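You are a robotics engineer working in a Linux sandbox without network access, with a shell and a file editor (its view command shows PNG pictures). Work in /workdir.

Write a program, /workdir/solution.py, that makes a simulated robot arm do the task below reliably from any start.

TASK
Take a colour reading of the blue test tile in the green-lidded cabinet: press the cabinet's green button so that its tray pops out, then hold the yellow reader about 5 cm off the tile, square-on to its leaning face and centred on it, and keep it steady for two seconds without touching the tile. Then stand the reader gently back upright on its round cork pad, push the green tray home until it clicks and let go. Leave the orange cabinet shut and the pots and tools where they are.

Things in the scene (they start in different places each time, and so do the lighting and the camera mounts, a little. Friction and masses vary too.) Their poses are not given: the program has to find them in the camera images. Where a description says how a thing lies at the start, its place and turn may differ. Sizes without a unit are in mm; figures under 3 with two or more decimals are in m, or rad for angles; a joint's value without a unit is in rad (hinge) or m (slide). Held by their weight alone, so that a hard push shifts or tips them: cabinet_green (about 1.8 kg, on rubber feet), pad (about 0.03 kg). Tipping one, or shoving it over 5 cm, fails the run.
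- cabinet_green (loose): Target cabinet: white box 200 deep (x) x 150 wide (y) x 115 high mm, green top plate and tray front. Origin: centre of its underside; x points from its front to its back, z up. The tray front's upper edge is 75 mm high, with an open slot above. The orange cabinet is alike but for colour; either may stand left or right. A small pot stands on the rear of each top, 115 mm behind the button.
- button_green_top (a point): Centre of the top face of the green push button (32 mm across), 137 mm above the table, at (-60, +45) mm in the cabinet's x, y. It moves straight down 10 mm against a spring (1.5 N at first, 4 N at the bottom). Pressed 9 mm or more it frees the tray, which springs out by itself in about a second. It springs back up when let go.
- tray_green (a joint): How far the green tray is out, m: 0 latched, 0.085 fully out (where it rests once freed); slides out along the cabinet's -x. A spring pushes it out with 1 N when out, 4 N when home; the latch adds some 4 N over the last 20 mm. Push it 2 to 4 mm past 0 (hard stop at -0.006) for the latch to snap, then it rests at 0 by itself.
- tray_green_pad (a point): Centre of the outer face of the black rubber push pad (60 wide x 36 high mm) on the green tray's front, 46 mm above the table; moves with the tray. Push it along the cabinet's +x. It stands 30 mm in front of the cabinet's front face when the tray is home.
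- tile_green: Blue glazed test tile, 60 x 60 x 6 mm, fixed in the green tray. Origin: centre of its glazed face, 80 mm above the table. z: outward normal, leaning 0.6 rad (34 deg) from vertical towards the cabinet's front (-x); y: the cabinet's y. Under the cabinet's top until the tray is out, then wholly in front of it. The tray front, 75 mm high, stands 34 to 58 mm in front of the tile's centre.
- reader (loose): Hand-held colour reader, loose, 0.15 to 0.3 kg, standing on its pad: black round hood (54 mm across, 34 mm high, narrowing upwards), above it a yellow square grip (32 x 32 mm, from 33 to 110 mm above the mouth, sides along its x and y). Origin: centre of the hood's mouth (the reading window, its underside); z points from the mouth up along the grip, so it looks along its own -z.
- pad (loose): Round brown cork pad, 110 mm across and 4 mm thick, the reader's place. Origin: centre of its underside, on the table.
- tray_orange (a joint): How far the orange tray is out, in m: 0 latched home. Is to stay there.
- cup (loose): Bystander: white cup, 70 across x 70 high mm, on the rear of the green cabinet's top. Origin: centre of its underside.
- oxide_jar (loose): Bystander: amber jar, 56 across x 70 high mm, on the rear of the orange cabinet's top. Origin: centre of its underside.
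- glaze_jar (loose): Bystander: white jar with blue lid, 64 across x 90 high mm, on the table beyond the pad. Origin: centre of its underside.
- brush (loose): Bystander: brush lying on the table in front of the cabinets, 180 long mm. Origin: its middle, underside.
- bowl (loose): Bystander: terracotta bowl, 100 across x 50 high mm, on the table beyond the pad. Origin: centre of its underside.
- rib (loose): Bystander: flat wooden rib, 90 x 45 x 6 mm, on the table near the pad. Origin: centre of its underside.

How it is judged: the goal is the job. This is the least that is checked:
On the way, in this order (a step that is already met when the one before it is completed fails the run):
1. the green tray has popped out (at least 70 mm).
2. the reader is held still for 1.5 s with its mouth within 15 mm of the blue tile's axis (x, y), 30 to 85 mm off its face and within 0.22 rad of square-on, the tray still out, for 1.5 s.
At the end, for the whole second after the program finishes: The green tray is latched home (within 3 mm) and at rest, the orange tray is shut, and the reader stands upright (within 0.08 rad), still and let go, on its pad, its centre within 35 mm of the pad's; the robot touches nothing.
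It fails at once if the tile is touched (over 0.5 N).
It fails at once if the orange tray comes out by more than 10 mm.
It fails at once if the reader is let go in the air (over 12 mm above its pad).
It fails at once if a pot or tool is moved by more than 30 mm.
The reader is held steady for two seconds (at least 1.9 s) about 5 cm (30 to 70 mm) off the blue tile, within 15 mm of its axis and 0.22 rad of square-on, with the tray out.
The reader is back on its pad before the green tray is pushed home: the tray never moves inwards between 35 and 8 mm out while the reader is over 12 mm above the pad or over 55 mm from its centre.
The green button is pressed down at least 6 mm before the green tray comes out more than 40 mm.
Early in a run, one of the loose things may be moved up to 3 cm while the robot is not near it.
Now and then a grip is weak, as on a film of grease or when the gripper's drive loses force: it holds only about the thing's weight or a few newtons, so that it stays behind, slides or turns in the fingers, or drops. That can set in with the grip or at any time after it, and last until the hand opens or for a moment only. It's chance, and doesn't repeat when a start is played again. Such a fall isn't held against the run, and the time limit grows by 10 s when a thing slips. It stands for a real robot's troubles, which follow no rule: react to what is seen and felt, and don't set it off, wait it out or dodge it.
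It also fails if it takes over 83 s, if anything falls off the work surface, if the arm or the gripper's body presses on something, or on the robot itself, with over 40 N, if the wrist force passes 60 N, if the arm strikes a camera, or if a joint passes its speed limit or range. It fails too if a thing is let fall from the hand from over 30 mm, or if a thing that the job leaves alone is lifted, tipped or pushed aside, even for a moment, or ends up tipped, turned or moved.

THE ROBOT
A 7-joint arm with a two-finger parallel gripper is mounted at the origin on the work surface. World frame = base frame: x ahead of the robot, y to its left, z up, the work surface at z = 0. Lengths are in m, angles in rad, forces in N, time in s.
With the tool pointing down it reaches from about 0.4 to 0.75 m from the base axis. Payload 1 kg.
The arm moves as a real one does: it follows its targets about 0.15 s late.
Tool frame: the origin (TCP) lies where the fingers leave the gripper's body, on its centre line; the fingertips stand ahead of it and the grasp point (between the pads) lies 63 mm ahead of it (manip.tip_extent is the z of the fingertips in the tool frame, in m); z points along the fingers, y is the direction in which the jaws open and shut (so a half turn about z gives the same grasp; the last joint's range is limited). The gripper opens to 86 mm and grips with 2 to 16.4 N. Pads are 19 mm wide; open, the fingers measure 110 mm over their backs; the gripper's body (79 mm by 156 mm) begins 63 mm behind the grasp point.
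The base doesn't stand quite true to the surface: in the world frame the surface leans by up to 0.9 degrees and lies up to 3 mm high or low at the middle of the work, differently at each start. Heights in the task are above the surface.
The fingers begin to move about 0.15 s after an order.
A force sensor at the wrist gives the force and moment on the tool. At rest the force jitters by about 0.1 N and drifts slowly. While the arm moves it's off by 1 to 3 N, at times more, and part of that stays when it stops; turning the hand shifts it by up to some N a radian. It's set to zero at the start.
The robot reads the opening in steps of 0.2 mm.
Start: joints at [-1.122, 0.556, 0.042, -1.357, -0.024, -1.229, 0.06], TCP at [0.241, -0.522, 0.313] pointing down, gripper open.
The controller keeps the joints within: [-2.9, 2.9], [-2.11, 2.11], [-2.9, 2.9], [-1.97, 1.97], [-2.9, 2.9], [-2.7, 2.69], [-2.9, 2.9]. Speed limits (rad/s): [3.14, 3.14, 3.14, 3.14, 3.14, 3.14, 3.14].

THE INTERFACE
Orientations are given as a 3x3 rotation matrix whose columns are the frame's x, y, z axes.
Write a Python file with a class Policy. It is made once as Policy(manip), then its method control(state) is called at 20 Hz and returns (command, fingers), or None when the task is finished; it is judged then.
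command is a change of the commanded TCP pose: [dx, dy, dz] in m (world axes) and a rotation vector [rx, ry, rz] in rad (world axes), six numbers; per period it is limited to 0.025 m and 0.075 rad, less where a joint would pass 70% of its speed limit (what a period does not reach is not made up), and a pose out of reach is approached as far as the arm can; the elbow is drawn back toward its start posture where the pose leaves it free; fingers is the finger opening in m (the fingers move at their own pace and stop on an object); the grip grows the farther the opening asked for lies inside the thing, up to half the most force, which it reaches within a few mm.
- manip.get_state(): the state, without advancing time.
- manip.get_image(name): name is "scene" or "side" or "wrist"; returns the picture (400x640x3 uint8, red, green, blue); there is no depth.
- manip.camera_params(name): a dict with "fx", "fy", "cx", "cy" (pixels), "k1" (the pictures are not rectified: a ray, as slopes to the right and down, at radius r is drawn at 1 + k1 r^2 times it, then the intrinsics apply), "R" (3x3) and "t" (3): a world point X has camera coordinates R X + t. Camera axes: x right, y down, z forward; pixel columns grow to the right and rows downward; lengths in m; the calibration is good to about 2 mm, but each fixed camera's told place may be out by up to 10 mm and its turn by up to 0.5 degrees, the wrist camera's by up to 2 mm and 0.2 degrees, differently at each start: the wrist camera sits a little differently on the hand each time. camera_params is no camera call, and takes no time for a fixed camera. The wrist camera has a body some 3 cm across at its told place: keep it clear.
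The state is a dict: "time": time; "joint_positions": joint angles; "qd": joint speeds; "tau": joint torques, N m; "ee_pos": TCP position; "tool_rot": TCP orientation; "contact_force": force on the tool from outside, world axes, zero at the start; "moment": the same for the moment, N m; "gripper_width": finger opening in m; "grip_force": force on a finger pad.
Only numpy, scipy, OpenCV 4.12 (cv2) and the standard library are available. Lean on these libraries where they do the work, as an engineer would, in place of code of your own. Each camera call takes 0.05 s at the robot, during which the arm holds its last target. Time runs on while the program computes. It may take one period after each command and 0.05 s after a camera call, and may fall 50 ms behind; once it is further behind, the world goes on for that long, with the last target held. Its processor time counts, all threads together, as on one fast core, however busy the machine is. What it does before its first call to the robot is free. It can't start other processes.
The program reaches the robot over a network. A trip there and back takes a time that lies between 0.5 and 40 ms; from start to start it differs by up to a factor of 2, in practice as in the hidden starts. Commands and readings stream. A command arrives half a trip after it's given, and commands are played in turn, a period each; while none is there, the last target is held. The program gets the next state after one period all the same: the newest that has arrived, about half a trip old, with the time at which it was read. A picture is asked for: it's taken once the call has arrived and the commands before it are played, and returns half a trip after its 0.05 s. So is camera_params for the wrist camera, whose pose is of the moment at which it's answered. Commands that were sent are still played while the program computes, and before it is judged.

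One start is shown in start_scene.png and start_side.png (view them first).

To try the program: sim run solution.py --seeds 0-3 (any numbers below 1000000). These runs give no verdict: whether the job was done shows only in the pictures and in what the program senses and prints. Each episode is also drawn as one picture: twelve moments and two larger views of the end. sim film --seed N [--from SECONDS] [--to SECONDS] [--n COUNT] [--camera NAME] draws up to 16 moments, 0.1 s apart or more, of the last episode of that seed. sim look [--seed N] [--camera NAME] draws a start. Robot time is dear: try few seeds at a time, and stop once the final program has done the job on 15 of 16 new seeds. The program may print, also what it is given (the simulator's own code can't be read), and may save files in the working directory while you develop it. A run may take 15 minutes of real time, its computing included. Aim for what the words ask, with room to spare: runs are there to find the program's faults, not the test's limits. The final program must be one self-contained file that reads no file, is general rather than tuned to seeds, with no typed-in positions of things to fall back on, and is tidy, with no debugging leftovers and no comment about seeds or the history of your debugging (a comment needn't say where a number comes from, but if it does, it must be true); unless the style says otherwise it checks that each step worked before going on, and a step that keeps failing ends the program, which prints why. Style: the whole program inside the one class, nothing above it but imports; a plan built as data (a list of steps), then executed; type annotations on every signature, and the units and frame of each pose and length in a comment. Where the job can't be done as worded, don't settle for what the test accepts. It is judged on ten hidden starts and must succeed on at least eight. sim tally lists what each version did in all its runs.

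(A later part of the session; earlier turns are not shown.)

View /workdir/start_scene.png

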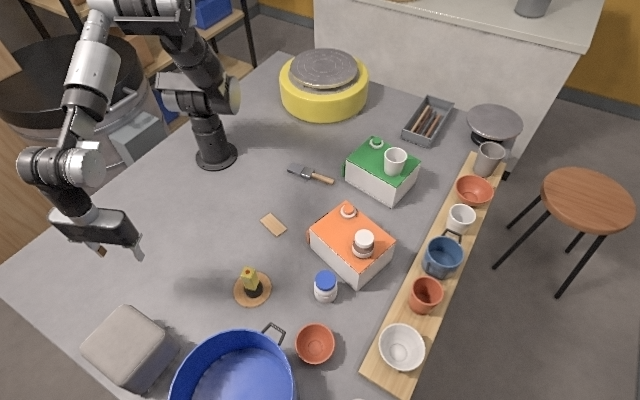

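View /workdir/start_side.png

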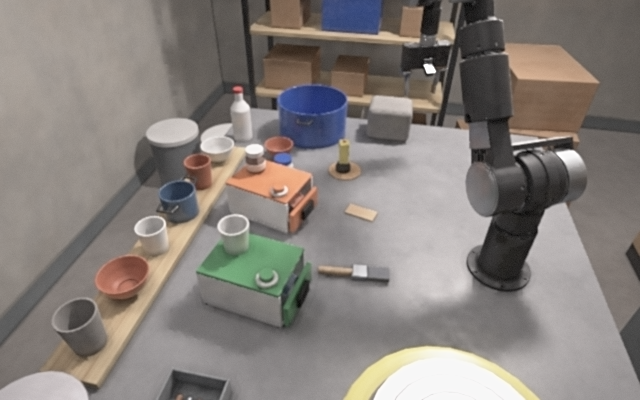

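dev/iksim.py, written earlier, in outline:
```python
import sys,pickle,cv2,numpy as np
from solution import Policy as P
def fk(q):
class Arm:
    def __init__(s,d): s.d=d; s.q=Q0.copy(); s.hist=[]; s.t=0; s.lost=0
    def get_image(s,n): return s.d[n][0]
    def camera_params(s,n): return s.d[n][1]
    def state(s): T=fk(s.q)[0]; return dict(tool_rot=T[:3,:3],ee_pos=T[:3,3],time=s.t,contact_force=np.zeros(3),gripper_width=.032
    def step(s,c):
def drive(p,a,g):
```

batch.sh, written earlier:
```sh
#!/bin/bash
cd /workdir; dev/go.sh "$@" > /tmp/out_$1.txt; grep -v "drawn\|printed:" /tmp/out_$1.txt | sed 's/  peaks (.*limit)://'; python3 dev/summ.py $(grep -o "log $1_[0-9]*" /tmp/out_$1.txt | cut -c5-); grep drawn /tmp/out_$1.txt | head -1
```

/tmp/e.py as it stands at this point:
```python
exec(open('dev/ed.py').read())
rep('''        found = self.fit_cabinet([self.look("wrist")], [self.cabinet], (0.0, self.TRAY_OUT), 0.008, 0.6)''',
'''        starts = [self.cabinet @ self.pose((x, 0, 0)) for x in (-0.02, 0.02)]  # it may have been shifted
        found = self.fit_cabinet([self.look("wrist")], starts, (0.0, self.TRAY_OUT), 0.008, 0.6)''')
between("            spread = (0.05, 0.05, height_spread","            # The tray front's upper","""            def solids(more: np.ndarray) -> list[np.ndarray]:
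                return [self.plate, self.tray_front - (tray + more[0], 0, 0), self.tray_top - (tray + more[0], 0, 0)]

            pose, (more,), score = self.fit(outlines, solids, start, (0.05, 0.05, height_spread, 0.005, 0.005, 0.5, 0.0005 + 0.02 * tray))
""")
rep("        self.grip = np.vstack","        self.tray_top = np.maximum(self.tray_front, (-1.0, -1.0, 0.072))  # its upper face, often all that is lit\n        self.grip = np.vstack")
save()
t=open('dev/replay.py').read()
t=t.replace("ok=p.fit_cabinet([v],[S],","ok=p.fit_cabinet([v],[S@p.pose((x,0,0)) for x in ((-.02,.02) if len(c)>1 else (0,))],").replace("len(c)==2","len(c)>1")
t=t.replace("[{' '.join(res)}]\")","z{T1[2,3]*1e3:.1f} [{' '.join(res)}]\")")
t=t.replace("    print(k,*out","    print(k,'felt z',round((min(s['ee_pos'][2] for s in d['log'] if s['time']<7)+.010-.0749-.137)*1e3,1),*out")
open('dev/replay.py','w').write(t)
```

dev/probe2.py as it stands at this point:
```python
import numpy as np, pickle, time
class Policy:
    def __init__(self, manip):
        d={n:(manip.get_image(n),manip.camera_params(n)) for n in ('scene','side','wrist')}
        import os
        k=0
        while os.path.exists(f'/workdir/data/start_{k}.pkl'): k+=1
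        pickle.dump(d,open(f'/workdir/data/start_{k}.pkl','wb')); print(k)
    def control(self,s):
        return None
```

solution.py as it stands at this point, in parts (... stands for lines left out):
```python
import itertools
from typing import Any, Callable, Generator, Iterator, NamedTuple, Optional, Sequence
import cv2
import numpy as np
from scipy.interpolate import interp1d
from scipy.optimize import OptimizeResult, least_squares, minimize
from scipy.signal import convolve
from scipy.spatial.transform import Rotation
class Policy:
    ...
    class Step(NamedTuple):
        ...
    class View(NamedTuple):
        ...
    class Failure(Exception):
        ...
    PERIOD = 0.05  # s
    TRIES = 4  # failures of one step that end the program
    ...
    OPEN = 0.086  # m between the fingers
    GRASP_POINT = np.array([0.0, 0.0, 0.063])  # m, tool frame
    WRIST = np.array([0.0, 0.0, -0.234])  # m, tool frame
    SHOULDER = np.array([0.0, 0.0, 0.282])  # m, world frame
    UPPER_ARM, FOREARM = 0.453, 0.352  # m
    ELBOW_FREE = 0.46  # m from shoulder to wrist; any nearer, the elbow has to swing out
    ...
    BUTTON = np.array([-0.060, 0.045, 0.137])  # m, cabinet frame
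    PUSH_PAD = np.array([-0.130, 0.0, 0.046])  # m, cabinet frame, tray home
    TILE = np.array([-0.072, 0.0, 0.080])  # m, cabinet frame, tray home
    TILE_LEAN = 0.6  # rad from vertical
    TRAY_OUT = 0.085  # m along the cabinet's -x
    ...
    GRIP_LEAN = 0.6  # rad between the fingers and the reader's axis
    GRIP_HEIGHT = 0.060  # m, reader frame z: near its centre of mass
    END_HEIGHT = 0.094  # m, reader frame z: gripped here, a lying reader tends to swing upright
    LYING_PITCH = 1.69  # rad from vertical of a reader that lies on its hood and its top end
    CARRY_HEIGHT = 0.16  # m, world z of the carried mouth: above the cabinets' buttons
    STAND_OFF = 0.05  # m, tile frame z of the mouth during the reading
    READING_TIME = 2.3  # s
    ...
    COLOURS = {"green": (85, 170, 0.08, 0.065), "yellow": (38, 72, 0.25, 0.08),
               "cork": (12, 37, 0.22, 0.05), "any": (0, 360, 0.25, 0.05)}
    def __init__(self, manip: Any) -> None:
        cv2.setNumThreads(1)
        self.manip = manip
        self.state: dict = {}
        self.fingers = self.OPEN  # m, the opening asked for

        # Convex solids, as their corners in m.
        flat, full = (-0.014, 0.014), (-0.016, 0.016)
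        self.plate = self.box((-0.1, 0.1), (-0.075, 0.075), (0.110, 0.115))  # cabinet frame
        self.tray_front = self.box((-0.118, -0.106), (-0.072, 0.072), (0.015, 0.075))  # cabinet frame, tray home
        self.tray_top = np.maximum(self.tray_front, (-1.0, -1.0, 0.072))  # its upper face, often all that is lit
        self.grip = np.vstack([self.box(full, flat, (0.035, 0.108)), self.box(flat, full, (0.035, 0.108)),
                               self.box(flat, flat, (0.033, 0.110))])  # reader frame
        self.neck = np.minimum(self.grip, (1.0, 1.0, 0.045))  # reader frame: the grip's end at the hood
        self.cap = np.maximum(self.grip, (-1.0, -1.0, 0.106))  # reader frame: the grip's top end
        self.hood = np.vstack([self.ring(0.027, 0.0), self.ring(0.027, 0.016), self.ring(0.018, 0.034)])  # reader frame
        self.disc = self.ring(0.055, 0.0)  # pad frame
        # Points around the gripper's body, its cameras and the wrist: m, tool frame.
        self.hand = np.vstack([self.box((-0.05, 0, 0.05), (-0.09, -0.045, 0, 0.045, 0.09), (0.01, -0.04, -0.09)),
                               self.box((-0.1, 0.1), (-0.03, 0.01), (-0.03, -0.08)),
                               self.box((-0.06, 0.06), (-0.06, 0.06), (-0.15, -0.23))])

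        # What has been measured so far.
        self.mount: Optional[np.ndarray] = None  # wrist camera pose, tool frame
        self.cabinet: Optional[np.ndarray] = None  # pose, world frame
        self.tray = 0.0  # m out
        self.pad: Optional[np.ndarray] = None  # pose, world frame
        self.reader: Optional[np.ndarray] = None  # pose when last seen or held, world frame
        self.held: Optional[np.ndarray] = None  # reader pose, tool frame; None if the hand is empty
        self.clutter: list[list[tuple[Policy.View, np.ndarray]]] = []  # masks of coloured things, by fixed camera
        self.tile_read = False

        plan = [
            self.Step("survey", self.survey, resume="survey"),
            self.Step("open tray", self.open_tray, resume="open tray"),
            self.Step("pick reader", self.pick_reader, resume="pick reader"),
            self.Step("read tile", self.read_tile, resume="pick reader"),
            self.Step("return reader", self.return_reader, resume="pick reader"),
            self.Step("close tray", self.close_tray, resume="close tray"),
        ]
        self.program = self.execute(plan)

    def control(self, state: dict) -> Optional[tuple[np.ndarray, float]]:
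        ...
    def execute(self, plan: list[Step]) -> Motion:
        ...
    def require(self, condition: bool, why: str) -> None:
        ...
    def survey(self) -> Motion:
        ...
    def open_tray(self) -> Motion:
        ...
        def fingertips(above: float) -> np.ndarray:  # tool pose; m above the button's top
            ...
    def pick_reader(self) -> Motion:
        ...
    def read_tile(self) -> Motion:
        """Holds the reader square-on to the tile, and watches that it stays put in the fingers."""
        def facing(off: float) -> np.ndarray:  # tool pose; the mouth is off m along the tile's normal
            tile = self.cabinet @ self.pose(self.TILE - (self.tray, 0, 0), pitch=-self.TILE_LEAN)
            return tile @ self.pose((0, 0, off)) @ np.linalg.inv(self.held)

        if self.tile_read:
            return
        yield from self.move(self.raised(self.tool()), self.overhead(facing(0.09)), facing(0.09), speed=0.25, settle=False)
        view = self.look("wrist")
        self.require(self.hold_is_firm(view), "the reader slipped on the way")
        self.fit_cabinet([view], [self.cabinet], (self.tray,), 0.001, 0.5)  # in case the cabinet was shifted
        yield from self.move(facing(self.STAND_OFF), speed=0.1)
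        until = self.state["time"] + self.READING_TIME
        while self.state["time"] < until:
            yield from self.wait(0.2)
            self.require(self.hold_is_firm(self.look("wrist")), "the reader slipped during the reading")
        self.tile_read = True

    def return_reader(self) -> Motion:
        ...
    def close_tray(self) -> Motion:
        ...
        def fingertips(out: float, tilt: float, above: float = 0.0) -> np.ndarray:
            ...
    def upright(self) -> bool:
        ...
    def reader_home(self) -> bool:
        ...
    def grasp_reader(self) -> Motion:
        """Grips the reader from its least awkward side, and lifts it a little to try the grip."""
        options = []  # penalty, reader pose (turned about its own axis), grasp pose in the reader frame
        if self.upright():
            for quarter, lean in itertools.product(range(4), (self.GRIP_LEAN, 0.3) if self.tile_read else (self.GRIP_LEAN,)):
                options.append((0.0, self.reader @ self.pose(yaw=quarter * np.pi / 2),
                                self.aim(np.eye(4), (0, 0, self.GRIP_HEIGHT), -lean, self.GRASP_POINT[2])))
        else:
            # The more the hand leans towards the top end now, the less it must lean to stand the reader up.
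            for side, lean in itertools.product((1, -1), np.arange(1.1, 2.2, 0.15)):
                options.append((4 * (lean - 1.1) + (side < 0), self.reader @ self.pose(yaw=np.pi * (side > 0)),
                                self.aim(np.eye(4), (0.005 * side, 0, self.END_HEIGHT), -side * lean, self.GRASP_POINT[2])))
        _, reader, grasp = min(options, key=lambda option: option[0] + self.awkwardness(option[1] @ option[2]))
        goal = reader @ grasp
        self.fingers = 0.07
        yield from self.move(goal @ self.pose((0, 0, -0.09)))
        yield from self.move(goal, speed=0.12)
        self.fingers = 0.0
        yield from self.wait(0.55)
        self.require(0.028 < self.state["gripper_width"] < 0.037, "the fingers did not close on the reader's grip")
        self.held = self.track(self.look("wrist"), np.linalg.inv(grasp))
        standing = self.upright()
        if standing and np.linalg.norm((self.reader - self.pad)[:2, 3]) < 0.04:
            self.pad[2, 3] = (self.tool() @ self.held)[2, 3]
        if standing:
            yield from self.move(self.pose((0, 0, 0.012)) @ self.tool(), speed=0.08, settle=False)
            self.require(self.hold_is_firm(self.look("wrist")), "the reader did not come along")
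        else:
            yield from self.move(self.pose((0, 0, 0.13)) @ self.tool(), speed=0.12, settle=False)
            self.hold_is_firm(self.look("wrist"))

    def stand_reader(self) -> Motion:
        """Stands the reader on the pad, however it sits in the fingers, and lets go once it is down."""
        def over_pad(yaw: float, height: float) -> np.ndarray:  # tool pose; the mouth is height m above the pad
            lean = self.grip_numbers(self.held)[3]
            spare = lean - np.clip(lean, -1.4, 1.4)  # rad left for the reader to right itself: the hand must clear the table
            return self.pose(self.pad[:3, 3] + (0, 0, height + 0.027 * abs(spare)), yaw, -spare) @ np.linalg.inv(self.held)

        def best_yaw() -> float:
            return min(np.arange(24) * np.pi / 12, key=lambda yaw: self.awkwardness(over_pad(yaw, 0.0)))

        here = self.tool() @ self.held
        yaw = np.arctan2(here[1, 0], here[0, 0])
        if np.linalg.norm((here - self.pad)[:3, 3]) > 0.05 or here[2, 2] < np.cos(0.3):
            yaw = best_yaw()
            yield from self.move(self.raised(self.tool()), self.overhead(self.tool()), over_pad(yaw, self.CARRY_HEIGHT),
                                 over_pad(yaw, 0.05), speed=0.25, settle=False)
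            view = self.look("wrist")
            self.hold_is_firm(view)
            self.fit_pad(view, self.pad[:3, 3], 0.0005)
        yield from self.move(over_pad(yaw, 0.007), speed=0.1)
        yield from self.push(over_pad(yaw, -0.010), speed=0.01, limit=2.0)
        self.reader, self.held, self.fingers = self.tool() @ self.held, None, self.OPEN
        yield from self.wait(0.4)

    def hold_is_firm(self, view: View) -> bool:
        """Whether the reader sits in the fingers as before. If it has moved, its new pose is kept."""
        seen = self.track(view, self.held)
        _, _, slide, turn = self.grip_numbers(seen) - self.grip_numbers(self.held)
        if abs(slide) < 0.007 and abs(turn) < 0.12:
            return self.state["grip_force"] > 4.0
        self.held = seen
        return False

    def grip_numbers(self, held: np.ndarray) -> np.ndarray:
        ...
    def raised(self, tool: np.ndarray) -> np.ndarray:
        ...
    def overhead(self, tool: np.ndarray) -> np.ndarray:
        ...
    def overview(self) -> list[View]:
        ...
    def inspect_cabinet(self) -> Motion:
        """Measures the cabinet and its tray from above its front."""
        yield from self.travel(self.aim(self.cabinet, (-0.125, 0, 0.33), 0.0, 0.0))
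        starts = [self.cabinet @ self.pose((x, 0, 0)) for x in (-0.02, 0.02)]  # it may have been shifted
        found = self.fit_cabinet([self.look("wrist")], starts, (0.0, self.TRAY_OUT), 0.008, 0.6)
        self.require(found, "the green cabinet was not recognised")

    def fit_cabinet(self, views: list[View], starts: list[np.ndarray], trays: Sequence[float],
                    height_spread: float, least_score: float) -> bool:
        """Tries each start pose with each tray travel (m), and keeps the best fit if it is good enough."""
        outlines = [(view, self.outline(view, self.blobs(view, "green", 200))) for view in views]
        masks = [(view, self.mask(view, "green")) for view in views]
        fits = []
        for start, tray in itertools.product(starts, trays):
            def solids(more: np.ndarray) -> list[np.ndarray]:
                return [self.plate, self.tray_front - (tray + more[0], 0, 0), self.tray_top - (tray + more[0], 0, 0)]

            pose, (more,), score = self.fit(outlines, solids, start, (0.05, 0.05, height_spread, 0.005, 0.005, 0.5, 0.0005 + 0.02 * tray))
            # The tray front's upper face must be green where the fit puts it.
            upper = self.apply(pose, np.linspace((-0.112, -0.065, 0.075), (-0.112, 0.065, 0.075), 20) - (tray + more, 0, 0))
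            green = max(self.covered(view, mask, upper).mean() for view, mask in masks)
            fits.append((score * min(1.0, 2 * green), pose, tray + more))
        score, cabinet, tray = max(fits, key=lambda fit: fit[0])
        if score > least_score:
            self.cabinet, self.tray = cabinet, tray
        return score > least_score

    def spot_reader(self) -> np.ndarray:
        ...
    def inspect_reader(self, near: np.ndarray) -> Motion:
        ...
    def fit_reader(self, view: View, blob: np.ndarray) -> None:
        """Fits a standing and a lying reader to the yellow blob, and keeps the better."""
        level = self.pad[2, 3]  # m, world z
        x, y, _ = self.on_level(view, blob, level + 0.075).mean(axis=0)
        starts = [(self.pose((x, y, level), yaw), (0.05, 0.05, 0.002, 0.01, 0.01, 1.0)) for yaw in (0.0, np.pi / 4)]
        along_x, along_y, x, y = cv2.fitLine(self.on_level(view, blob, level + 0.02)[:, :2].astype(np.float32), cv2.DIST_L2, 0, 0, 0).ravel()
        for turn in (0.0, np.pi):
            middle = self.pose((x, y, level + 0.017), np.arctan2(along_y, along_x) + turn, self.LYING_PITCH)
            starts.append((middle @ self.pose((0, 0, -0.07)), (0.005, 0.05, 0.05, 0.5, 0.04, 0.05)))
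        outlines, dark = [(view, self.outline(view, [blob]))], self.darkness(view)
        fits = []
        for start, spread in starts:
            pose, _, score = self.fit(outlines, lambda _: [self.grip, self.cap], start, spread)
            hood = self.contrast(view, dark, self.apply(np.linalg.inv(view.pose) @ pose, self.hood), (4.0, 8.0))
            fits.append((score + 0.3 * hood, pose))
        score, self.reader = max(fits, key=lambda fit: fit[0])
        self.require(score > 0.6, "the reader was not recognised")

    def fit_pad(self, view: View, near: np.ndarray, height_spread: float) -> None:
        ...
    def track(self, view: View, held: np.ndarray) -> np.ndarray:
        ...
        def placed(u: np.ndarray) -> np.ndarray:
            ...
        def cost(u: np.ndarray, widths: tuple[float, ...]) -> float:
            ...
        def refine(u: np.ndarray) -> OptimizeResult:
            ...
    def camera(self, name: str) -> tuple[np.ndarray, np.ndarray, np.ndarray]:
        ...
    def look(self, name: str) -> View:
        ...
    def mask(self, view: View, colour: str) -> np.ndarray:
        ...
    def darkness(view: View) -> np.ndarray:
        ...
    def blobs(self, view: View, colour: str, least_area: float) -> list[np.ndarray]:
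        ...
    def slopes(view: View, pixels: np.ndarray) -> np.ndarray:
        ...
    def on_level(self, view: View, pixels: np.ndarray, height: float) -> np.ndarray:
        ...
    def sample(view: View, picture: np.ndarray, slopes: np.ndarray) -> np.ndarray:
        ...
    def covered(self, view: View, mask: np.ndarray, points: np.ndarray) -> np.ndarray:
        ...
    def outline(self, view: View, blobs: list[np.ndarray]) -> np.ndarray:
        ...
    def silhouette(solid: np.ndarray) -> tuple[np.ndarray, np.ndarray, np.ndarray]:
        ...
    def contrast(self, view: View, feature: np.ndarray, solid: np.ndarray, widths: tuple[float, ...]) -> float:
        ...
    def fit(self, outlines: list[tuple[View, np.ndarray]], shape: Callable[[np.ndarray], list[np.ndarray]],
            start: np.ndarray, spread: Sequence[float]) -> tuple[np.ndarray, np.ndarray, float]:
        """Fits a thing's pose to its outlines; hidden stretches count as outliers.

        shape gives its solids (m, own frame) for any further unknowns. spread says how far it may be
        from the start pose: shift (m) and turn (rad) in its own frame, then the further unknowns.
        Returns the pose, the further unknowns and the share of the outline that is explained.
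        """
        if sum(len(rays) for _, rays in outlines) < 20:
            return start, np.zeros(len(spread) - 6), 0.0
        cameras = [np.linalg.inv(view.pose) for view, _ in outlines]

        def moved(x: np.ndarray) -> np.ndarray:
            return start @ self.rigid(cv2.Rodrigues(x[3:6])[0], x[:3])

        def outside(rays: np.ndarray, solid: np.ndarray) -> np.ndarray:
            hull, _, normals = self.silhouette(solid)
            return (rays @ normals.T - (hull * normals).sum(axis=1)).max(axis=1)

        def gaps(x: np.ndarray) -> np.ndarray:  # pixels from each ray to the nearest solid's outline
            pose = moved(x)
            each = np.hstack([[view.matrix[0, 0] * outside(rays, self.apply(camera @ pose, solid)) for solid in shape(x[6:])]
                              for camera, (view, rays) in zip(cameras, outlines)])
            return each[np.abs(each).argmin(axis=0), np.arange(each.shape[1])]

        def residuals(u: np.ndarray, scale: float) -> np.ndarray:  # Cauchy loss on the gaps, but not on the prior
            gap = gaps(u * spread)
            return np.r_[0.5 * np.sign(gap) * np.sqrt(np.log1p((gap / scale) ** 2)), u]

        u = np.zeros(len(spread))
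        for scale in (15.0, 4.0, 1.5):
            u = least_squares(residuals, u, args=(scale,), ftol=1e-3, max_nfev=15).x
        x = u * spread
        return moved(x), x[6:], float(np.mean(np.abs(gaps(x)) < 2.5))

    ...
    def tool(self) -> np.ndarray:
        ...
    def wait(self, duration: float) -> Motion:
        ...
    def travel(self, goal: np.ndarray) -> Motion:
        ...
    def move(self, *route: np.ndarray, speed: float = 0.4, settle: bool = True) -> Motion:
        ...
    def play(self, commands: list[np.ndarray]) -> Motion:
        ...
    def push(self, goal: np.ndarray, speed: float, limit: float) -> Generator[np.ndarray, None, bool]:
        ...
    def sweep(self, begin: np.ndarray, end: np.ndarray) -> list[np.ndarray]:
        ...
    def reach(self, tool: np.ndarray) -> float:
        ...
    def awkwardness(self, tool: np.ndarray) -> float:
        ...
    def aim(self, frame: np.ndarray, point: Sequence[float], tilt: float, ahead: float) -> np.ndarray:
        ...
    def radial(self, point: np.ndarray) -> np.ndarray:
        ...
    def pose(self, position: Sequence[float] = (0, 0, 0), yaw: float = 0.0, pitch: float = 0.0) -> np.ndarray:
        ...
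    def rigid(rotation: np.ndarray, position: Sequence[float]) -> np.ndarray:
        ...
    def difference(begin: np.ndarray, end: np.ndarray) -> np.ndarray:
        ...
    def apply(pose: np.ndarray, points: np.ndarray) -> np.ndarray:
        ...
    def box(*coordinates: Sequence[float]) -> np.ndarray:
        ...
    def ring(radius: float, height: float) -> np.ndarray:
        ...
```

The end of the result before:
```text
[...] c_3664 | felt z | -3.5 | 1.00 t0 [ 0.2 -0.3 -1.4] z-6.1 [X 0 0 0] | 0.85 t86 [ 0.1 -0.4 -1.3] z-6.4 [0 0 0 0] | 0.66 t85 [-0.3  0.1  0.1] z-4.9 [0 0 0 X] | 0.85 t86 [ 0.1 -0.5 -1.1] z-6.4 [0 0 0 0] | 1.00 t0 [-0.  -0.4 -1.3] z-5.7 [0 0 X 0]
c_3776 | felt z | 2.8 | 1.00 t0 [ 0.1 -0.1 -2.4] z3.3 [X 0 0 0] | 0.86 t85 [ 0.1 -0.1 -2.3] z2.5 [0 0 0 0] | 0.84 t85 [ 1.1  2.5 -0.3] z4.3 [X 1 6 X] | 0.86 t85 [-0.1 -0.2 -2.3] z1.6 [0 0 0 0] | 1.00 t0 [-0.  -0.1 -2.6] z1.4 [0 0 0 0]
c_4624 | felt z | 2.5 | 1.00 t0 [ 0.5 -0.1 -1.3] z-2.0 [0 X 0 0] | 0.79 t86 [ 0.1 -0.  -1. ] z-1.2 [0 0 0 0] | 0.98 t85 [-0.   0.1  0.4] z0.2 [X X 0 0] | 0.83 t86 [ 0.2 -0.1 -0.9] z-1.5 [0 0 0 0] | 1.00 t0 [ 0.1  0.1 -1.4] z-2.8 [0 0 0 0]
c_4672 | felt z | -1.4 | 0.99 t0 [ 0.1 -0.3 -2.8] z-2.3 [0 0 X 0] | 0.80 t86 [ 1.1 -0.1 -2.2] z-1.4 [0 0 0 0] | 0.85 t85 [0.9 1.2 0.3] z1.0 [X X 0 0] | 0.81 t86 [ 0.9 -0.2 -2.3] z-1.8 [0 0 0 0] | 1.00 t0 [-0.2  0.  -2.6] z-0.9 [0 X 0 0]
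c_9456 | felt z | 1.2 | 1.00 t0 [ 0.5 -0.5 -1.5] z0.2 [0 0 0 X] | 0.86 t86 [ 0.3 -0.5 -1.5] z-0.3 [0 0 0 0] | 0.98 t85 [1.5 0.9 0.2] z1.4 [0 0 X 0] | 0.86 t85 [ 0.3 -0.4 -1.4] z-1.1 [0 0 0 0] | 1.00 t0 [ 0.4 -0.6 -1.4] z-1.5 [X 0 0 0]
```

```bash
cd /workdir; cat > /tmp/e.py <<'E'
exec(open('dev/ed.py').read())
between("        def gaps(","        x = u * spread",'''        def gaps(x: np.ndarray, scale: float) -> np.ndarray:
            # Pixels from each ray to the outline of all solids together or, close in, of any one of them.
            pose = moved(x)
            each = np.hstack([[view.matrix[0, 0] * outside(rays, self.apply(camera @ pose, solid)) for solid in shape(x[6:])]
                              for camera, (view, rays) in zip(cameras, outlines)])
            return each[(each if scale > 10 else np.abs(each)).argmin(axis=0), np.arange(each.shape[1])]

        def residuals(u: np.ndarray, scale: float) -> np.ndarray:  # Cauchy loss on the gaps, but not on the prior
            gap = gaps(u * spread, scale)
            return np.r_[0.5 * np.sign(gap) * np.sqrt(np.log1p((gap / scale) ** 2)), u]

        u = np.zeros(len(spread))
        for scale in (20.0, 5.0, 1.5):
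            u = least_squares(residuals, u, args=(scale,), ftol=1e-3, max_nfev=20).x
''')
rep("np.abs(gaps(x)) < 2.5","np.abs(gaps(x, scale)) < 2.5")
save()
E
python3 /tmp/e.py; time python3 dev/replay.py c
```

```text
c_0 | felt z | 0.5 | 1.00 t0 [ 0.7 -0.6 -1.6] z0.4 [0 0 0 0] | 0.89 t84 [ 0.2 -0.4 -1.3] z0.9 [0 0 0 0] | 1.00 t85 [ 0.7 -0.6 -0.3] z2.2 [0 0 0 0] | 0.89 t84 [-0.  -0.5 -1.5] z1.6 [0 0 0 0] | 1.00 t0 [ 0.5 -0.6 -1.6] z0.4 [0 0 0 0]
     | [1.0, 1.0, 0.46, 0.4] [-0. -0. -0.] dyaw -0.00 | [1.0, 0.36, 0.28, 0.69] [-0.   0.   0.2] dyaw 0.00
c_2656 | felt z | 0.3 | 1.00 t0 [-0.9 -0.8 -5.1] z0.4 [0 0 0 0] | 0.87 t86 [-0.1 -0.9 -4.4] z-0.4 [0 0 0 0] | 0.99 t85 [ 1.6  5.6 -0.3] z3.1 [X X 0 0] | 0.88 t85 [-0.2 -0.8 -4.1] z-0.7 [0 0 0 0] | 1.00 t0 [-0.8 -0.8 -5. ] z-1.9 [0 0 0 0]
     | [0.94, 0.94, 0.5, 0.46] [ 0.1 -0.1  0.3] dyaw 0.01 | [0.96, 0.96, 0.56, 0.72] [-0.2 -0.1  0. ] dyaw 0.01
c_3648 | felt z | -0.5 | 1.00 t0 [ 0.3 -0.3 -1.8] z-1.5 [0 0 0 0] | 0.84 t86 [-0.  -0.4 -1.9] z-1.7 [0 0 0 0] | 0.82 t85 [ 0.  -0.3  0.3] z0.5 [X 0 0 0] | 0.84 t86 [ 0.1 -0.4 -1.6] z-2.0 [0 0 0 0] | 1.00 t0 [ 0.2 -0.4 -1.8] z-2.8 [0 0 0 0]
     | [1.0, 1.0, 0.35, 0.49] [-0.8 -0.1 -0.4] dyaw -0.01 | [0.95, 0.96, 0.21, 0.52] [-1.4  0.6 -0.9] dyaw -0.00
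c_3664 | felt z | -3.5 | 1.00 t0 [ 0.2 -0.3 -1.4] z-6.1 [0 0 0 0] | 0.85 t86 [ 0.1 -0.4 -1.3] z-6.4 [0 0 0 0] | 0.62 t85 [-0.3  0.3  0.1] z-4.9 [0 0 0 X] | 0.85 t86 [ 0.1 -0.5 -1.1] z-6.4 [0 0 0 0] | 1.00 t0 [-0.  -0.4 -1.4] z-5.7 [0 0 0 0]
     | [0.99, 0.99, 0.18, 0.27] [-0.7  0.6 -0.6] dyaw 0.02 | [0.38, 1.0, 0.53, 0.66] [-0.9  0.4 -0.1] dyaw -0.02
c_3776 | felt z | 2.8 | 1.00 t0 [ 0.1 -0.1 -2.4] z3.3 [0 0 0 0] | 0.86 t85 [ 0.1 -0.1 -2.3] z2.5 [0 0 0 0] | 0.84 t85 [ 1.1  2.5 -0.3] z4.3 [0 0 1 1] | 0.86 t85 [-0.1 -0.2 -2.3] z1.6 [0 0 0 0] | 1.00 t0 [-0.  -0.1 -2.6] z1.4 [0 0 0 0]
     | [0.94, 0.94, 0.21, 0.49] [-0.7 -0.1 -0.1] dyaw -0.00 | [0.91, 0.51, 0.25, 0.68] [-0.8  0.1 -0.1] dyaw 0.04
c_4624 | felt z | 2.5 | 1.00 t0 [ 0.5 -0.1 -1.3] z-2.0 [0 0 0 0] | 0.79 t86 [ 0.1 -0.  -1. ] z-1.2 [0 0 0 0] | 0.98 t85 [-0.   0.1  0.4] z0.2 [X X 0 0] | 0.83 t86 [ 0.2 -0.1 -0.9] z-1.5 [0 0 0 0] | 1.00 t0 [ 0.1  0.1 -1.4] z-2.8 [0 0 0 0]
     | [1.0, 1.0, 0.29, 0.34] [-1.4  0.2 -0.9] dyaw -0.01 | [0.94, 0.94, 0.2, 0.21] [-1.   0.7 -0.3] dyaw 0.00
c_4672 | felt z | -1.4 | 0.99 t0 [ 0.1 -0.3 -2.8] z-2.3 [0 0 0 0] | 0.80 t86 [ 1.1 -0.1 -2.2] z-1.4 [0 0 0 0] | 0.85 t85 [0.9 1.2 0.3] z1.0 [0 X 0 0] | 0.81 t86 [ 0.9 -0.2 -2.3] z-1.8 [0 0 0 0] | 1.00 t0 [-0.2  0.  -2.6] z-0.9 [0 0 0 0]
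     | [0.99, 0.99, 0.28, 0.33] [0.9 0.2 0.7] dyaw -0.04 | [1.0, 1.0, 0.5, 0.52] [ 0.8 -2.9  2. ] dyaw 0.05
c_9456 | felt z | 1.2 | 1.00 t0 [ 0.5 -0.5 -1.5] z0.2 [0 0 0 0] | 0.86 t86 [ 0.3 -0.5 -1.5] z-0.3 [0 0 0 0] | 0.98 t85 [1.6 1.  0.3] z1.4 [0 X 0 0] | 0.86 t85 [ 0.3 -0.4 -1.4] z-1.1 [0 0 0 0] | 1.00 t0 [ 0.4 -0.6 -1.4] z-1.5 [0 0 0 0]
     | [1.0, 1.0, 0.29, 0.41] [-0.1  0.  -0. ] dyaw -0.01 | [0.97, 0.97, 0.21, 0.61] [0.3 0.  1. ] dyaw -0.01

real	0m19.656s
user	0m19.987s
sys	0m0.210s
```

```bash
cd /workdir; cat > /tmp/e.py <<'E'
exec(open('dev/ed.py').read())
rep('''        starts = [self.cabinet @ self.pose((x, 0, 0)) for x in (-0.02, 0.02)]  # it may have been shifted
        found = self.fit_cabinet([self.look("wrist")], starts,''','''        found = self.fit_cabinet([self.look("wrist")], self.around(self.cabinet),''')
rep("self.fit_cabinet([view], [self.cabinet], (self.tray,)","self.fit_cabinet([view], self.around(self.cabinet), (self.tray,)")
rep("    def fit_cabinet(",'''    def around(self, pose: np.ndarray) -> list[np.ndarray]:
        """Start poses for fitting a thing that may have been shifted sideways."""
        return [pose @ self.pose((0, y, 0)) for y in (0.0, -0.025, 0.025)]

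    def fit_cabinet(''')
rep("for yaw in (0.0, np.pi / 4)]","for yaw in (0.0, np.pi / 6, np.pi / 3)]")
save()
t=open('dev/replay.py').read()
t=t.replace("[S@p.pose((x,0,0)) for x in ((-.02,.02) if len(c)>1 else (0,))]","p.around(S)").replace("len(c)>1","len(c) in (2,4,6)")
open('dev/replay.py','w').write(t)
E
python3 /tmp/e.py; python3 dev/replay.py c | grep felt | grep -o "\[[0-9X ]*\]" | sort | uniq -c
cat > dev/iklying.py <<'E'
import sys,pickle,numpy as np
sys.path.insert(0,'.'); sys.path.insert(0,'dev')
from iksim import *
rng=np.random.default_rng(int(sys.argv[1]))
EXT=np.array([[.094,-.015,-.07],[.094,-.015,-.055],[-.085,0,-.04],[.04,.078,0],[-.04,.078,0],[.04,-.078,0],[-.04,-.078,0]])
for n in range(30):
    k=rng.integers(14); d=pickle.load(open(f'data/start_{k}.pkl','rb'))
    a=Arm(d); p=P(a); drive(p,a,p.survey()); r=p.spot_reader(); p.tray=0.085; p.pad=p.pose((r[0],r[1],0.004))
    g=p.apply(p.cabinet,np.array([-.27,0,0])); f=rng.uniform(0.15,1); c=r+(g-r)*f+rng.normal(0,.03,3); yaw=rng.uniform(-np.pi,np.pi)
    p.reader=p.pose((c[0],c[1],.021),yaw+np.arctan2(c[1],c[0]),1.69)@p.pose((0,0,-.06)); droop=n%2
    p.look=lambda n:None; p.track=lambda v,h:h; p.fit_pad=lambda *a:None; first=[]
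    def firm(v):
        x,y,h,l=p.grip_numbers(p.held); first.append(l)
        if droop and len(first)==1: p.held=np.linalg.inv(p.aim(np.eye(4),(x,y,h),-(l-np.sign(l)*.8),.063))
        return True
    p.hold_is_firm=firm; near=p.apply(p.reader,np.array([0,0,.07]))
    try:
        drive(p,a,p.travel(p.aim(p.radial(near),(max(0,.42-np.hypot(*near[:2])),0,.27),0,0))); a.hist=[]; t0=a.t
        drive(p,a,p.grasp_reader()); t1=a.t; drive(p,a,p.stand_reader()); T=p.tool(); az=np.degrees(np.angle(np.exp(1j*(np.arctan2(-T[1,2],-T[0,2])-np.arctan2(r[1],r[0]))))); cost=p.awkwardness(T)
        drive(p,a,p.travel(p.aim(p.radial(r),(0,0,.27),0,0))); res=f'ok az {az:.0f} cost {cost:.1f}'
    except P.Failure as e: res=str(e); t1=a.t
    H=np.array(a.hist); low=min(p.apply(fk(q)[0],EXT)[:,2].min() for q in H)
    print(f'r {np.hypot(*near[:2]):.2f} topdir {np.degrees(yaw):4.0f} droop {droop} lean {first[0] if first else 0:5.2f} T {t1-t0:.1f} {a.t-t1:.1f} lost {a.lost*1e3:4.0f} low {low:.3f}',H.min(0)[2:],H.max(0)[2:],res)
E
python3 dev/iklying.py 0
```

```text
     38 [0 0 0 0]
      1 [0 X 0 0]
      1 [X X 0 0]
Traceback (most recent call last):
  File "/workdir/dev/iklying.py", line 8, in <module>
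    a=Arm(d); p=P(a); drive(p,a,p.survey()); r=p.spot_reader(); p.tray=0.085; p.pad=p.pose((r[0],r[1],0.004))
                      ~~~~~^^^^^^^^^^^^^^^^
  File "/workdir/dev/iksim.py", line 30, in drive
    p.state=a.state()
            ~~~~~~~^^
  File "/workdir/dev/iksim.py", line 19, in state
    def state(s): T=fk(s.q)[0]; return dict(tool_rot=T[:3,:3],ee_pos=T[:3,3],time=s.t,contact_force=np.zeros(3),gripper_width=.032)
                    ~~^^^^^
  File "/workdir/dev/iksim.py", line 12, in fk
    T=T@P.pose(x[42:45],np.pi); ax=np.array(ax)
        ~~~~~~^^^^^^^^^^^^^^^^
  File "/workdir/solution.py", line 652, in pose
    return self.rigid(cv2.Rodrigues(np.array([0.0, 0.0, yaw]))[0] @ cv2.Rodrigues(np.array([0.0, pitch, 0.0]))[0], position)
           ^^^^^^^^^^
AttributeError: 'numpy.ndarray' object has no attribute 'rigid'
```

```bash
cd /workdir; sed -i 's/T=T@P.pose(x\[42:45\],np.pi)/T=T@P.rigid(np.diag([-1,-1,1]),x[42:45])/' dev/iksim.py; python3 dev/iklying.py 0
```

```text
r 0.39 topdir  149 droop 0 lean  2.00 T 4.9 10.5 lost    0 low 0.018 [ 0.04 -1.97 -0.08 -1.73  0.11] [ 0.31 -1.47  1.46 -0.74  0.64] ok az -121 cost 0.0
r 0.40 topdir  114 droop 1 lean  2.15 T 5.4 10.2 lost    0 low 0.022 [ 0.12 -1.97 -1.3  -1.86 -0.38] [ 0.48 -1.55  0.43 -0.77  0.85] ok az 106 cost 0.1
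r 0.45 topdir  131 droop 0 lean  1.85 T 5.1 11.7 lost   11 low 0.020 [-1.87 -1.97 -2.35 -1.87 -0.38] [ 0.61 -1.19  0.08  1.57  2.37] ok az 140 cost 0.3
r 0.42 topdir -135 droop 1 lean  2.00 T 5.1 10.9 lost    0 low 0.043 [ 0.08 -1.97 -0.47 -1.75 -0.35] [ 0.52 -1.38  1.21 -0.73  0.85] ok az -116 cost 0.1
r 0.43 topdir  173 droop 0 lean  1.85 T 4.6 11.5 lost    0 low 0.020 [ 0.04 -1.97 -0.17 -1.74  0.14] [ 0.51 -1.42  1.64 -0.64  0.66] ok az -131 cost 0.1
r 0.45 topdir -131 droop 1 lean  1.85 T 5.1 11.3 lost    0 low 0.065 [ 0.07 -1.97 -0.37 -1.78 -0.54] [ 0.53 -1.27  1.39 -0.6   1.03] ok az -130 cost 0.1
r 0.39 topdir  156 droop 0 lean  2.00 T 4.8 10.6 lost    4 low 0.018 [-1.07 -1.97 -1.33 -1.77 -0.65] [ 0.41 -1.61  0.11 -0.41  0.44] ok az 121 cost 1.7
r 0.48 topdir  -58 droop 1 lean -1.10 T 5.4 8.4 lost    0 low 0.052 [-0.31 -1.79 -0.25 -1.86  0.12] [ 0.4  -1.16  0.29 -0.66  1.09] ok az 135 cost 0.5
r 0.47 topdir  120 droop 0 lean  1.85 T 5.3 10.5 lost    0 low 0.020 [-0.25 -1.97 -2.03 -1.92 -0.47] [ 0.52 -1.18  0.18 -0.63  1.04] ok az 135 cost 1.1
r 0.32 topdir  -59 droop 1 lean -1.10 T 5.4 9.4 lost    0 low 0.052 [ 0.19 -1.97 -0.11 -1.59 -1.4 ] [ 0.7  -1.68  0.31 -0.61  0.63] ok az -109 cost 0.4
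r 0.43 topdir  -34 droop 0 lean -1.10 T 5.1 9.9 lost    0 low 0.052 [-0.78 -1.93 -0.53 -1.75  0.08] [ 0.34 -1.11  0.13 -0.88  2.33] ok az 76 cost 5.4
r 0.57 topdir   62 droop 1 lean -1.25 T 5.4 9.3 lost    0 low 0.062 [-0.65 -1.52 -0.63 -2.12 -0.56] [ 0.44 -0.66  0.09 -0.74  1.69] ok az 105 cost 1.0
r 0.42 topdir  154 droop 0 lean  1.85 T 4.8 9.7 lost    6 low 0.020 [-0.23 -1.97 -1.46 -1.85 -0.39] [ 0.48 -1.53  0.16 -0.62  0.56] ok az 114 cost 1.1
r 0.44 topdir  162 droop 1 lean  1.85 T 4.7 9.8 lost    0 low 0.065 [ 0.08 -1.97 -1.55 -1.8  -0.66] [ 0.46 -1.44  0.02 -0.63  0.45] ok az 120 cost 0.1
r 0.49 topdir  -31 droop 0 lean -1.55 T 4.9 10.1 lost    0 low 0.025 [ 0.26 -1.88 -0.23 -1.84 -2.14] [ 1.44 -1.19  0.78 -0.7   0.7 ] ok az -101 cost 5.9
r 0.40 topdir   82 droop 1 lean -1.10 T 5.7 9.6 lost    0 low 0.052 [-0.48 -1.97 -0.68 -1.7  -0.57] [ 0.42 -1.5   0.07 -0.68  1.55] ok az 112 cost 0.3
r 0.35 topdir  165 droop 0 lean  2.15 T 4.8 9.5 lost    8 low 0.014 [-0.62 -1.97 -1.35 -1.77 -0.43] [ 0.5  -1.67  0.09 -0.88  0.37] ok az 113 cost 1.5
r 0.51 topdir   -7 droop 1 lean -1.25 T 4.8 8.4 lost    0 low 0.062 [-0.79 -1.84 -0.45 -1.89  0.06] [ 0.39 -1.04  0.22 -0.53  1.76] ok az 114 cost 0.6
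r 0.45 topdir  -21 droop 0 lean -1.10 T 5.0 9.6 lost    0 low 0.052 [-0.82 -1.89 -0.64 -1.79  0.1 ] [ 0.39 -1.11 -0.   -0.88  2.23] ok az 91 cost 3.8
r 0.50 topdir -170 droop 1 lean  1.85 T 4.6 11.0 lost    0 low 0.065 [ 0.12 -1.93 -0.51 -1.84  0.16] [ 0.73 -1.25  1.21 -0.8   1.  ] ok az -121 cost 0.4
r 0.47 topdir -156 droop 0 lean  1.85 T 4.8 9.9 lost    1 low 0.020 [-0.26 -1.97 -1.46 -1.88 -0.4 ] [ 0.39 -1.34 -0.1  -0.7   0.16] ok az 114 cost 1.1
r 0.45 topdir  168 droop 1 lean  1.85 T 4.6 10.0 lost    0 low 0.065 [-0.25 -1.97 -1.88 -1.82 -0.74] [ 0.51 -1.19 -0.07 -0.66  0.42] ok az 135 cost 0.1
r 0.44 topdir -135 droop 0 lean  1.85 T 5.1 12.2 lost    0 low 0.020 [-0.08 -1.97 -0.28 -1.77 -0.6 ] [ 0.29 -1.34  1.71 -0.58  0.63] ok az -134 cost 2.3
r 0.51 topdir   22 droop 1 lean -1.40 T 4.8 8.2 lost    0 low 0.071 [ 0.27 -1.92 -0.34 -1.89 -1.29] [ 1.02 -1.04  0.37 -0.39  0.21] ok az -130 cost 0.6
r 0.51 topdir  -47 droop 0 lean -1.25 T 5.2 9.9 lost    0 low 0.040 [-0.97 -1.73 -0.8  -1.91  0.09] [ 0.45 -1.05  0.12 -0.77  2.39] ok az 97 cost 5.1
r 0.38 topdir  -34 droop 1 lean -1.10 T 5.1 8.4 lost    0 low 0.052 [-0.46 -1.97 -0.27 -1.68  0.1 ] [ 0.35 -1.41  0.14 -0.65  1.36] ok az 121 cost 0.8
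r 0.50 topdir -176 droop 0 lean  1.70 T 4.6 10.1 lost    0 low 0.021 [ 0.12 -1.94 -0.18 -1.89  0.09] [ 0.36 -1.15  1.32 -0.53  0.76] ok az -116 cost 0.1
r 0.49 topdir   73 droop 1 lean -1.10 T 5.5 9.2 lost    0 low 0.052 [-0.57 -1.8  -0.82 -1.86 -0.48] [ 0.52 -1.19  0.14 -0.59  1.56] ok az 114 cost 0.4
r 0.41 topdir  -25 droop 0 lean -1.25 T 4.9 9.9 lost    0 low 0.040 [-0.79 -1.96 -0.6  -1.7   0.08] [ 0.28 -1.05  0.07 -0.87  2.36] ok az 76 cost 6.1
r 0.43 topdir  -83 droop 1 lean -1.10 T 5.7 9.1 lost    0 low 0.052 [ 0.11 -1.97 -0.14 -1.74 -1.47] [ 0.52 -1.42  0.54 -0.59  0.87] ok az -112 cost 0.8
```

```bash
cd /workdir; cat > /tmp/e.py <<'E'
exec(open('dev/ed.py').read())
rep("4 * (lean - 1.1) + (side < 0)","8 * (lean - 1.1) ** 2 + (side < 0)")
between("        standing = self.upright()","    def stand_reader",'''        if not self.upright():
            yield from self.move(self.pose((0, 0, 0.13)) @ self.tool(), speed=0.12, settle=False)
            self.hold_is_firm(self.look("wrist"))  # it may well have swung
            return
        ground = (self.tool() @ self.held)[2, 3]  # m, world z of what it stands on
        if np.linalg.norm((self.reader - self.pad)[:2, 3]) < 0.04:
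            self.pad[2, 3] = ground
        yield from self.move(self.pose((0, 0, 0.012)) @ self.tool(), speed=0.08, settle=False)
        if not self.hold_is_firm(self.look("wrist")):
            yield from self.set_down(self.pose((0, 0, ground - 0.006 - (self.tool() @ self.held)[2, 3])) @ self.tool())
            raise self.Failure("the reader did not come along")

''')
between("        yield from self.push(over_pad(yaw, -0.010)","    def hold_is_firm",'''        yield from self.set_down(over_pad(yaw, -0.010))

    def set_down(self, lowest: np.ndarray) -> Motion:
        """Lowers the reader until it is felt to rest, at most to the given tool pose, and lets go."""
        yield from self.push(lowest, speed=0.01, limit=2.0)
        self.reader, self.held, self.fingers = self.tool() @ self.held, None, self.OPEN
        yield from self.wait(0.4)

''')
save()
E
python3 /tmp/e.py
cat > dev/x_drop.txt <<'E'

class Policy(Policy):
    WHEN = {'3648': ('read tile', 1.9, .5), '4672': ('read tile', 3.0, .5), '4624': ('return reader', 2.0, .5), '3664': ('read tile', 1.5, .1),
            '3776': ('read tile', 6.5, .5), '2656': ('read tile', 5.5, .05), '0': ('return reader', 1.2, .5), '9456': ('read tile', 0.9, .5)}
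    def control(s, st):
        c = super().control(st)
        if c is not None and hasattr(s, 'key'):
            name, after, dur = s.WHEN[s.key.split('_')[1]]
            t0 = [float(n.split()[0]) for n in s.notes if name in n]
            if t0 and st['time'] > t0[0] + after:
                s.left = getattr(s, 'left', round(dur / .05)) - 1
                if s.left >= 0: return c[0], 0.036
        return c
E
dev/batch.sh d 8-11 dev/x_drop.txt
```

```text
seed 8: ran (80.48 s, 3.37 s of it while the program computed)
 {'wrist_N': 13.03, 'joint_speed': 0.43}
    log d_3648
    10.4 s: 'pick reader' failed: the pad was not recognised.
    23.6 s: 'read tile' failed: the reader fell out of the hand.
    Done after 79.0 s.
seed 9: stopped at 59.73 s: the arm or the gripper's body pressed on something with over 40 N (arm wrist1 on cabinet_green_c4) (59.73 s, 2.4 s of it while the program computed)
 {'wrist_N': 24.39, 'joint_speed': 0.56}
    log d_4672
    18.8 s: 'read tile' failed: the reader fell out of the hand.
    23.6 s: 'pick reader' failed: the hand ran into something.
    48.0 s: 'pick reader' failed: the reader fell over again.
seed 10: ran (36.54 s, 2.09 s of it while the program computed)
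 {'wrist_N': 9.68, 'joint_speed': 0.38}
    log d_4624
    28.7 s: 'return reader' failed: the reader fell out of the hand.
    31.3 s: 'pick reader' failed: the reader was not recognised.
    32.5 s: 'pick reader' failed: the reader was not recognised.
    33.8 s: 'pick reader' failed: the reader was not recognised.
    35.0 s: 'pick reader' failed: the reader was not recognised.
    Giving up: 'pick reader' failed 4 times.
seed 11: ran (60.63 s, 1.78 s of it while the program computed)
 {'wrist_N': 55.57, 'joint_speed': 0.67}
    log d_3664
    18.8 s: 'read tile' failed: the reader fell out of the hand.
    37.6 s: 'pick reader' failed: the reader fell over again.
    44.8 s: 'pick reader' failed: the fingers did not close on the reader's grip.
    52.1 s: 'pick reader' failed: the hand ran into something.
    59.3 s: 'pick reader' failed: the hand ran into something.
    Giving up: 'pick reader' failed 4 times.
4 run
## d_3648 7.6 pick reader 10.7 pick reader 20.8 read tile 23.8 pick reader 48.5 read tile 57.9 return reader 68.1 close tray | q3 -0.34 0.68 q4max -1.13 q6max -0.5 q7 -1.29 1.64
  cab [658 223  -1]0.11/1.00 [659 223  -2]0.12/0.85 [661 225  -1]0.12/0.85 [659 223  -2]0.12/0.86 [658 223  -3]0.12/1.00
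  hold 6,61,0.61 6,60,0.61 -0,96,1.83 3,97,1.03 2,98,1.02 4,62,0.62 3,61,0.66 5,63,0.61 5,63,0.61 4,62,0.60 4,62,0.60 3,62,0.60 5,63,0.60 4,62,0.60 4,62,0.60 4,61,0.62
  pad [ 504.  -359.2    3.2]/0.59 [ 507.4 -364.4    2.8]/0.65 [ 503.1 -359.5    2.9]/0.62 [ 503.1 -362.6    2.3]/0.80 [ 504.3 -359.     3.1]/0.65
  reader [ 513.5 -367.1    3. ] tilt 0.01/1.00,1.00,1.00,0.29,0.44 [489.2 -38.2  23.4] tilt 1.69/0.20,0.21,0.21,0.98,1.00 [ 505.  -359.8    1.8] tilt 0.00/0.94,0.95,0.42,0.23,0.25 [ 499.3 -359.     2.3] tilt 0.00/0.93,0.93,0.38,0.21,0.22
## d_4672 7.1 pick reader 14.9 read tile 19.0 pick reader 23.8 pick reader 48.4 pick reader | q3 -1.49 0.5 q4max -0.63 q6max -0.2 q7 -0.93 2.51
  cab [613  61  -2]0.12/0.99 [615  60  -2]0.11/0.82
  hold -1,61,0.64 -0,60,0.63 0,99,2.53 -0,90,2.51 -0,94,2.51 -3,93,-1.58 1,100,-1.64 -5,94,-1.58
  pad [ 450.9 -278.     4.9]/0.61 [ 448.3 -265.1   -0.5]/0.14 [ 447.1 -259.8    0.1]/0.12
  reader [ 446.7 -270.2    4.5] tilt 0.00/0.99,0.99,0.99,0.27,0.51 [191.5  93.1  20.5] tilt 1.61/0.42,0.38,0.42,0.96,0.84 [193.6  94.3  20.1] tilt 1.60/0.43,0.42,0.43,0.97,0.83 [ 448.3 -296.2   30.7] tilt 1.69/0.17,0.19,0.18,1.00,0.98 [ 449.2 -296.3   32.1] tilt 1.69/0.29,0.30,0.29,1.00,0.97
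## d_4624 7.6 pick reader 16.6 read tile 25.9 return reader 29.0 pick reader 31.7 pick reader 33.0 pick reader 34.2 pick reader | q3 -0.02 0.67 q4max -0.95 q6max -0.97 q7 0.03 1.4
  cab [696 209  -2]-0.11/1.00 [697 209  -1]-0.11/0.80 [698 210   0]-0.11/0.99
  hold 0,59,0.62 1,60,0.60 0,59,0.61 1,59,0.60 2,60,0.61 1,60,0.60 1,59,0.60 1,60,0.60 2,60,0.61 1,60,0.61
  pad [ 523.5 -372.5    2.2]/0.66
  reader [ 517.3 -364.4    1.4] tilt 0.01/1.00,1.00,1.00,0.25,0.34 [583.2 238.2  27.5] tilt 1.68/0.15,0.14,0.17,0.33,0.34 [583.8 238.6  27.1] tilt 1.68/0.16,0.15,0.16,0.30,0.33 [583.9 239.   27.7] tilt 1.68/0.17,0.17,0.13,0.32,0.37 [583.8 239.1  27.9] tilt 1.68/0.15,0.15,0.15,0.32,0.36
## d_3664 7.4 pick reader 16.9 read tile 19.1 pick reader 38.1 pick reader 45.0 pick reader 52.3 pick reader | q3 -0.73 0.5 q4max -0.27 q6max -0.14 q7 -1.8 1.78
  cab [541 161  -6]-0.16/1.00 [543 161  -6]-0.15/0.85
  hold 8,59,0.60 9,59,0.59 4,40,-0.15 3,37,-0.14 1,39,-0.12
  pad [ 389.8 -362.4   -0.9]/1.00 [ 392.5 -361.4   -0.3]/0.50 [ 389.3 -362.9   -0.3]/0.62 [ 389.3 -361.9   -1. ]/0.60 [ 383.5 -357.9   -1.8]/0.61 [ 379.1 -350.9   -0.7]/0.60
  reader [ 400.3 -368.4   -1.4] tilt 0.00/0.98,0.98,0.99,0.16,0.26 [ 528.7 -211.1   30.1] tilt 1.66/0.33,0.46,0.46,1.00,1.00 [ 455.7 -298.    27.7] tilt 1.67/0.17,0.15,0.16,0.97,0.99 [ 352.1 -399.    21.4] tilt 1.69/0.18,0.19,0.18,1.00,0.98 [ 347.  -394.1   20.7] tilt 1.68/0.21,0.20,0.20,1.00,0.98 [ 338.8 -386.6   20.7] tilt 1.69/0.18,0.18,0.19,1.00,0.94
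seed 8 drawn, picture: /workdir/pics/film_39_8.png
```

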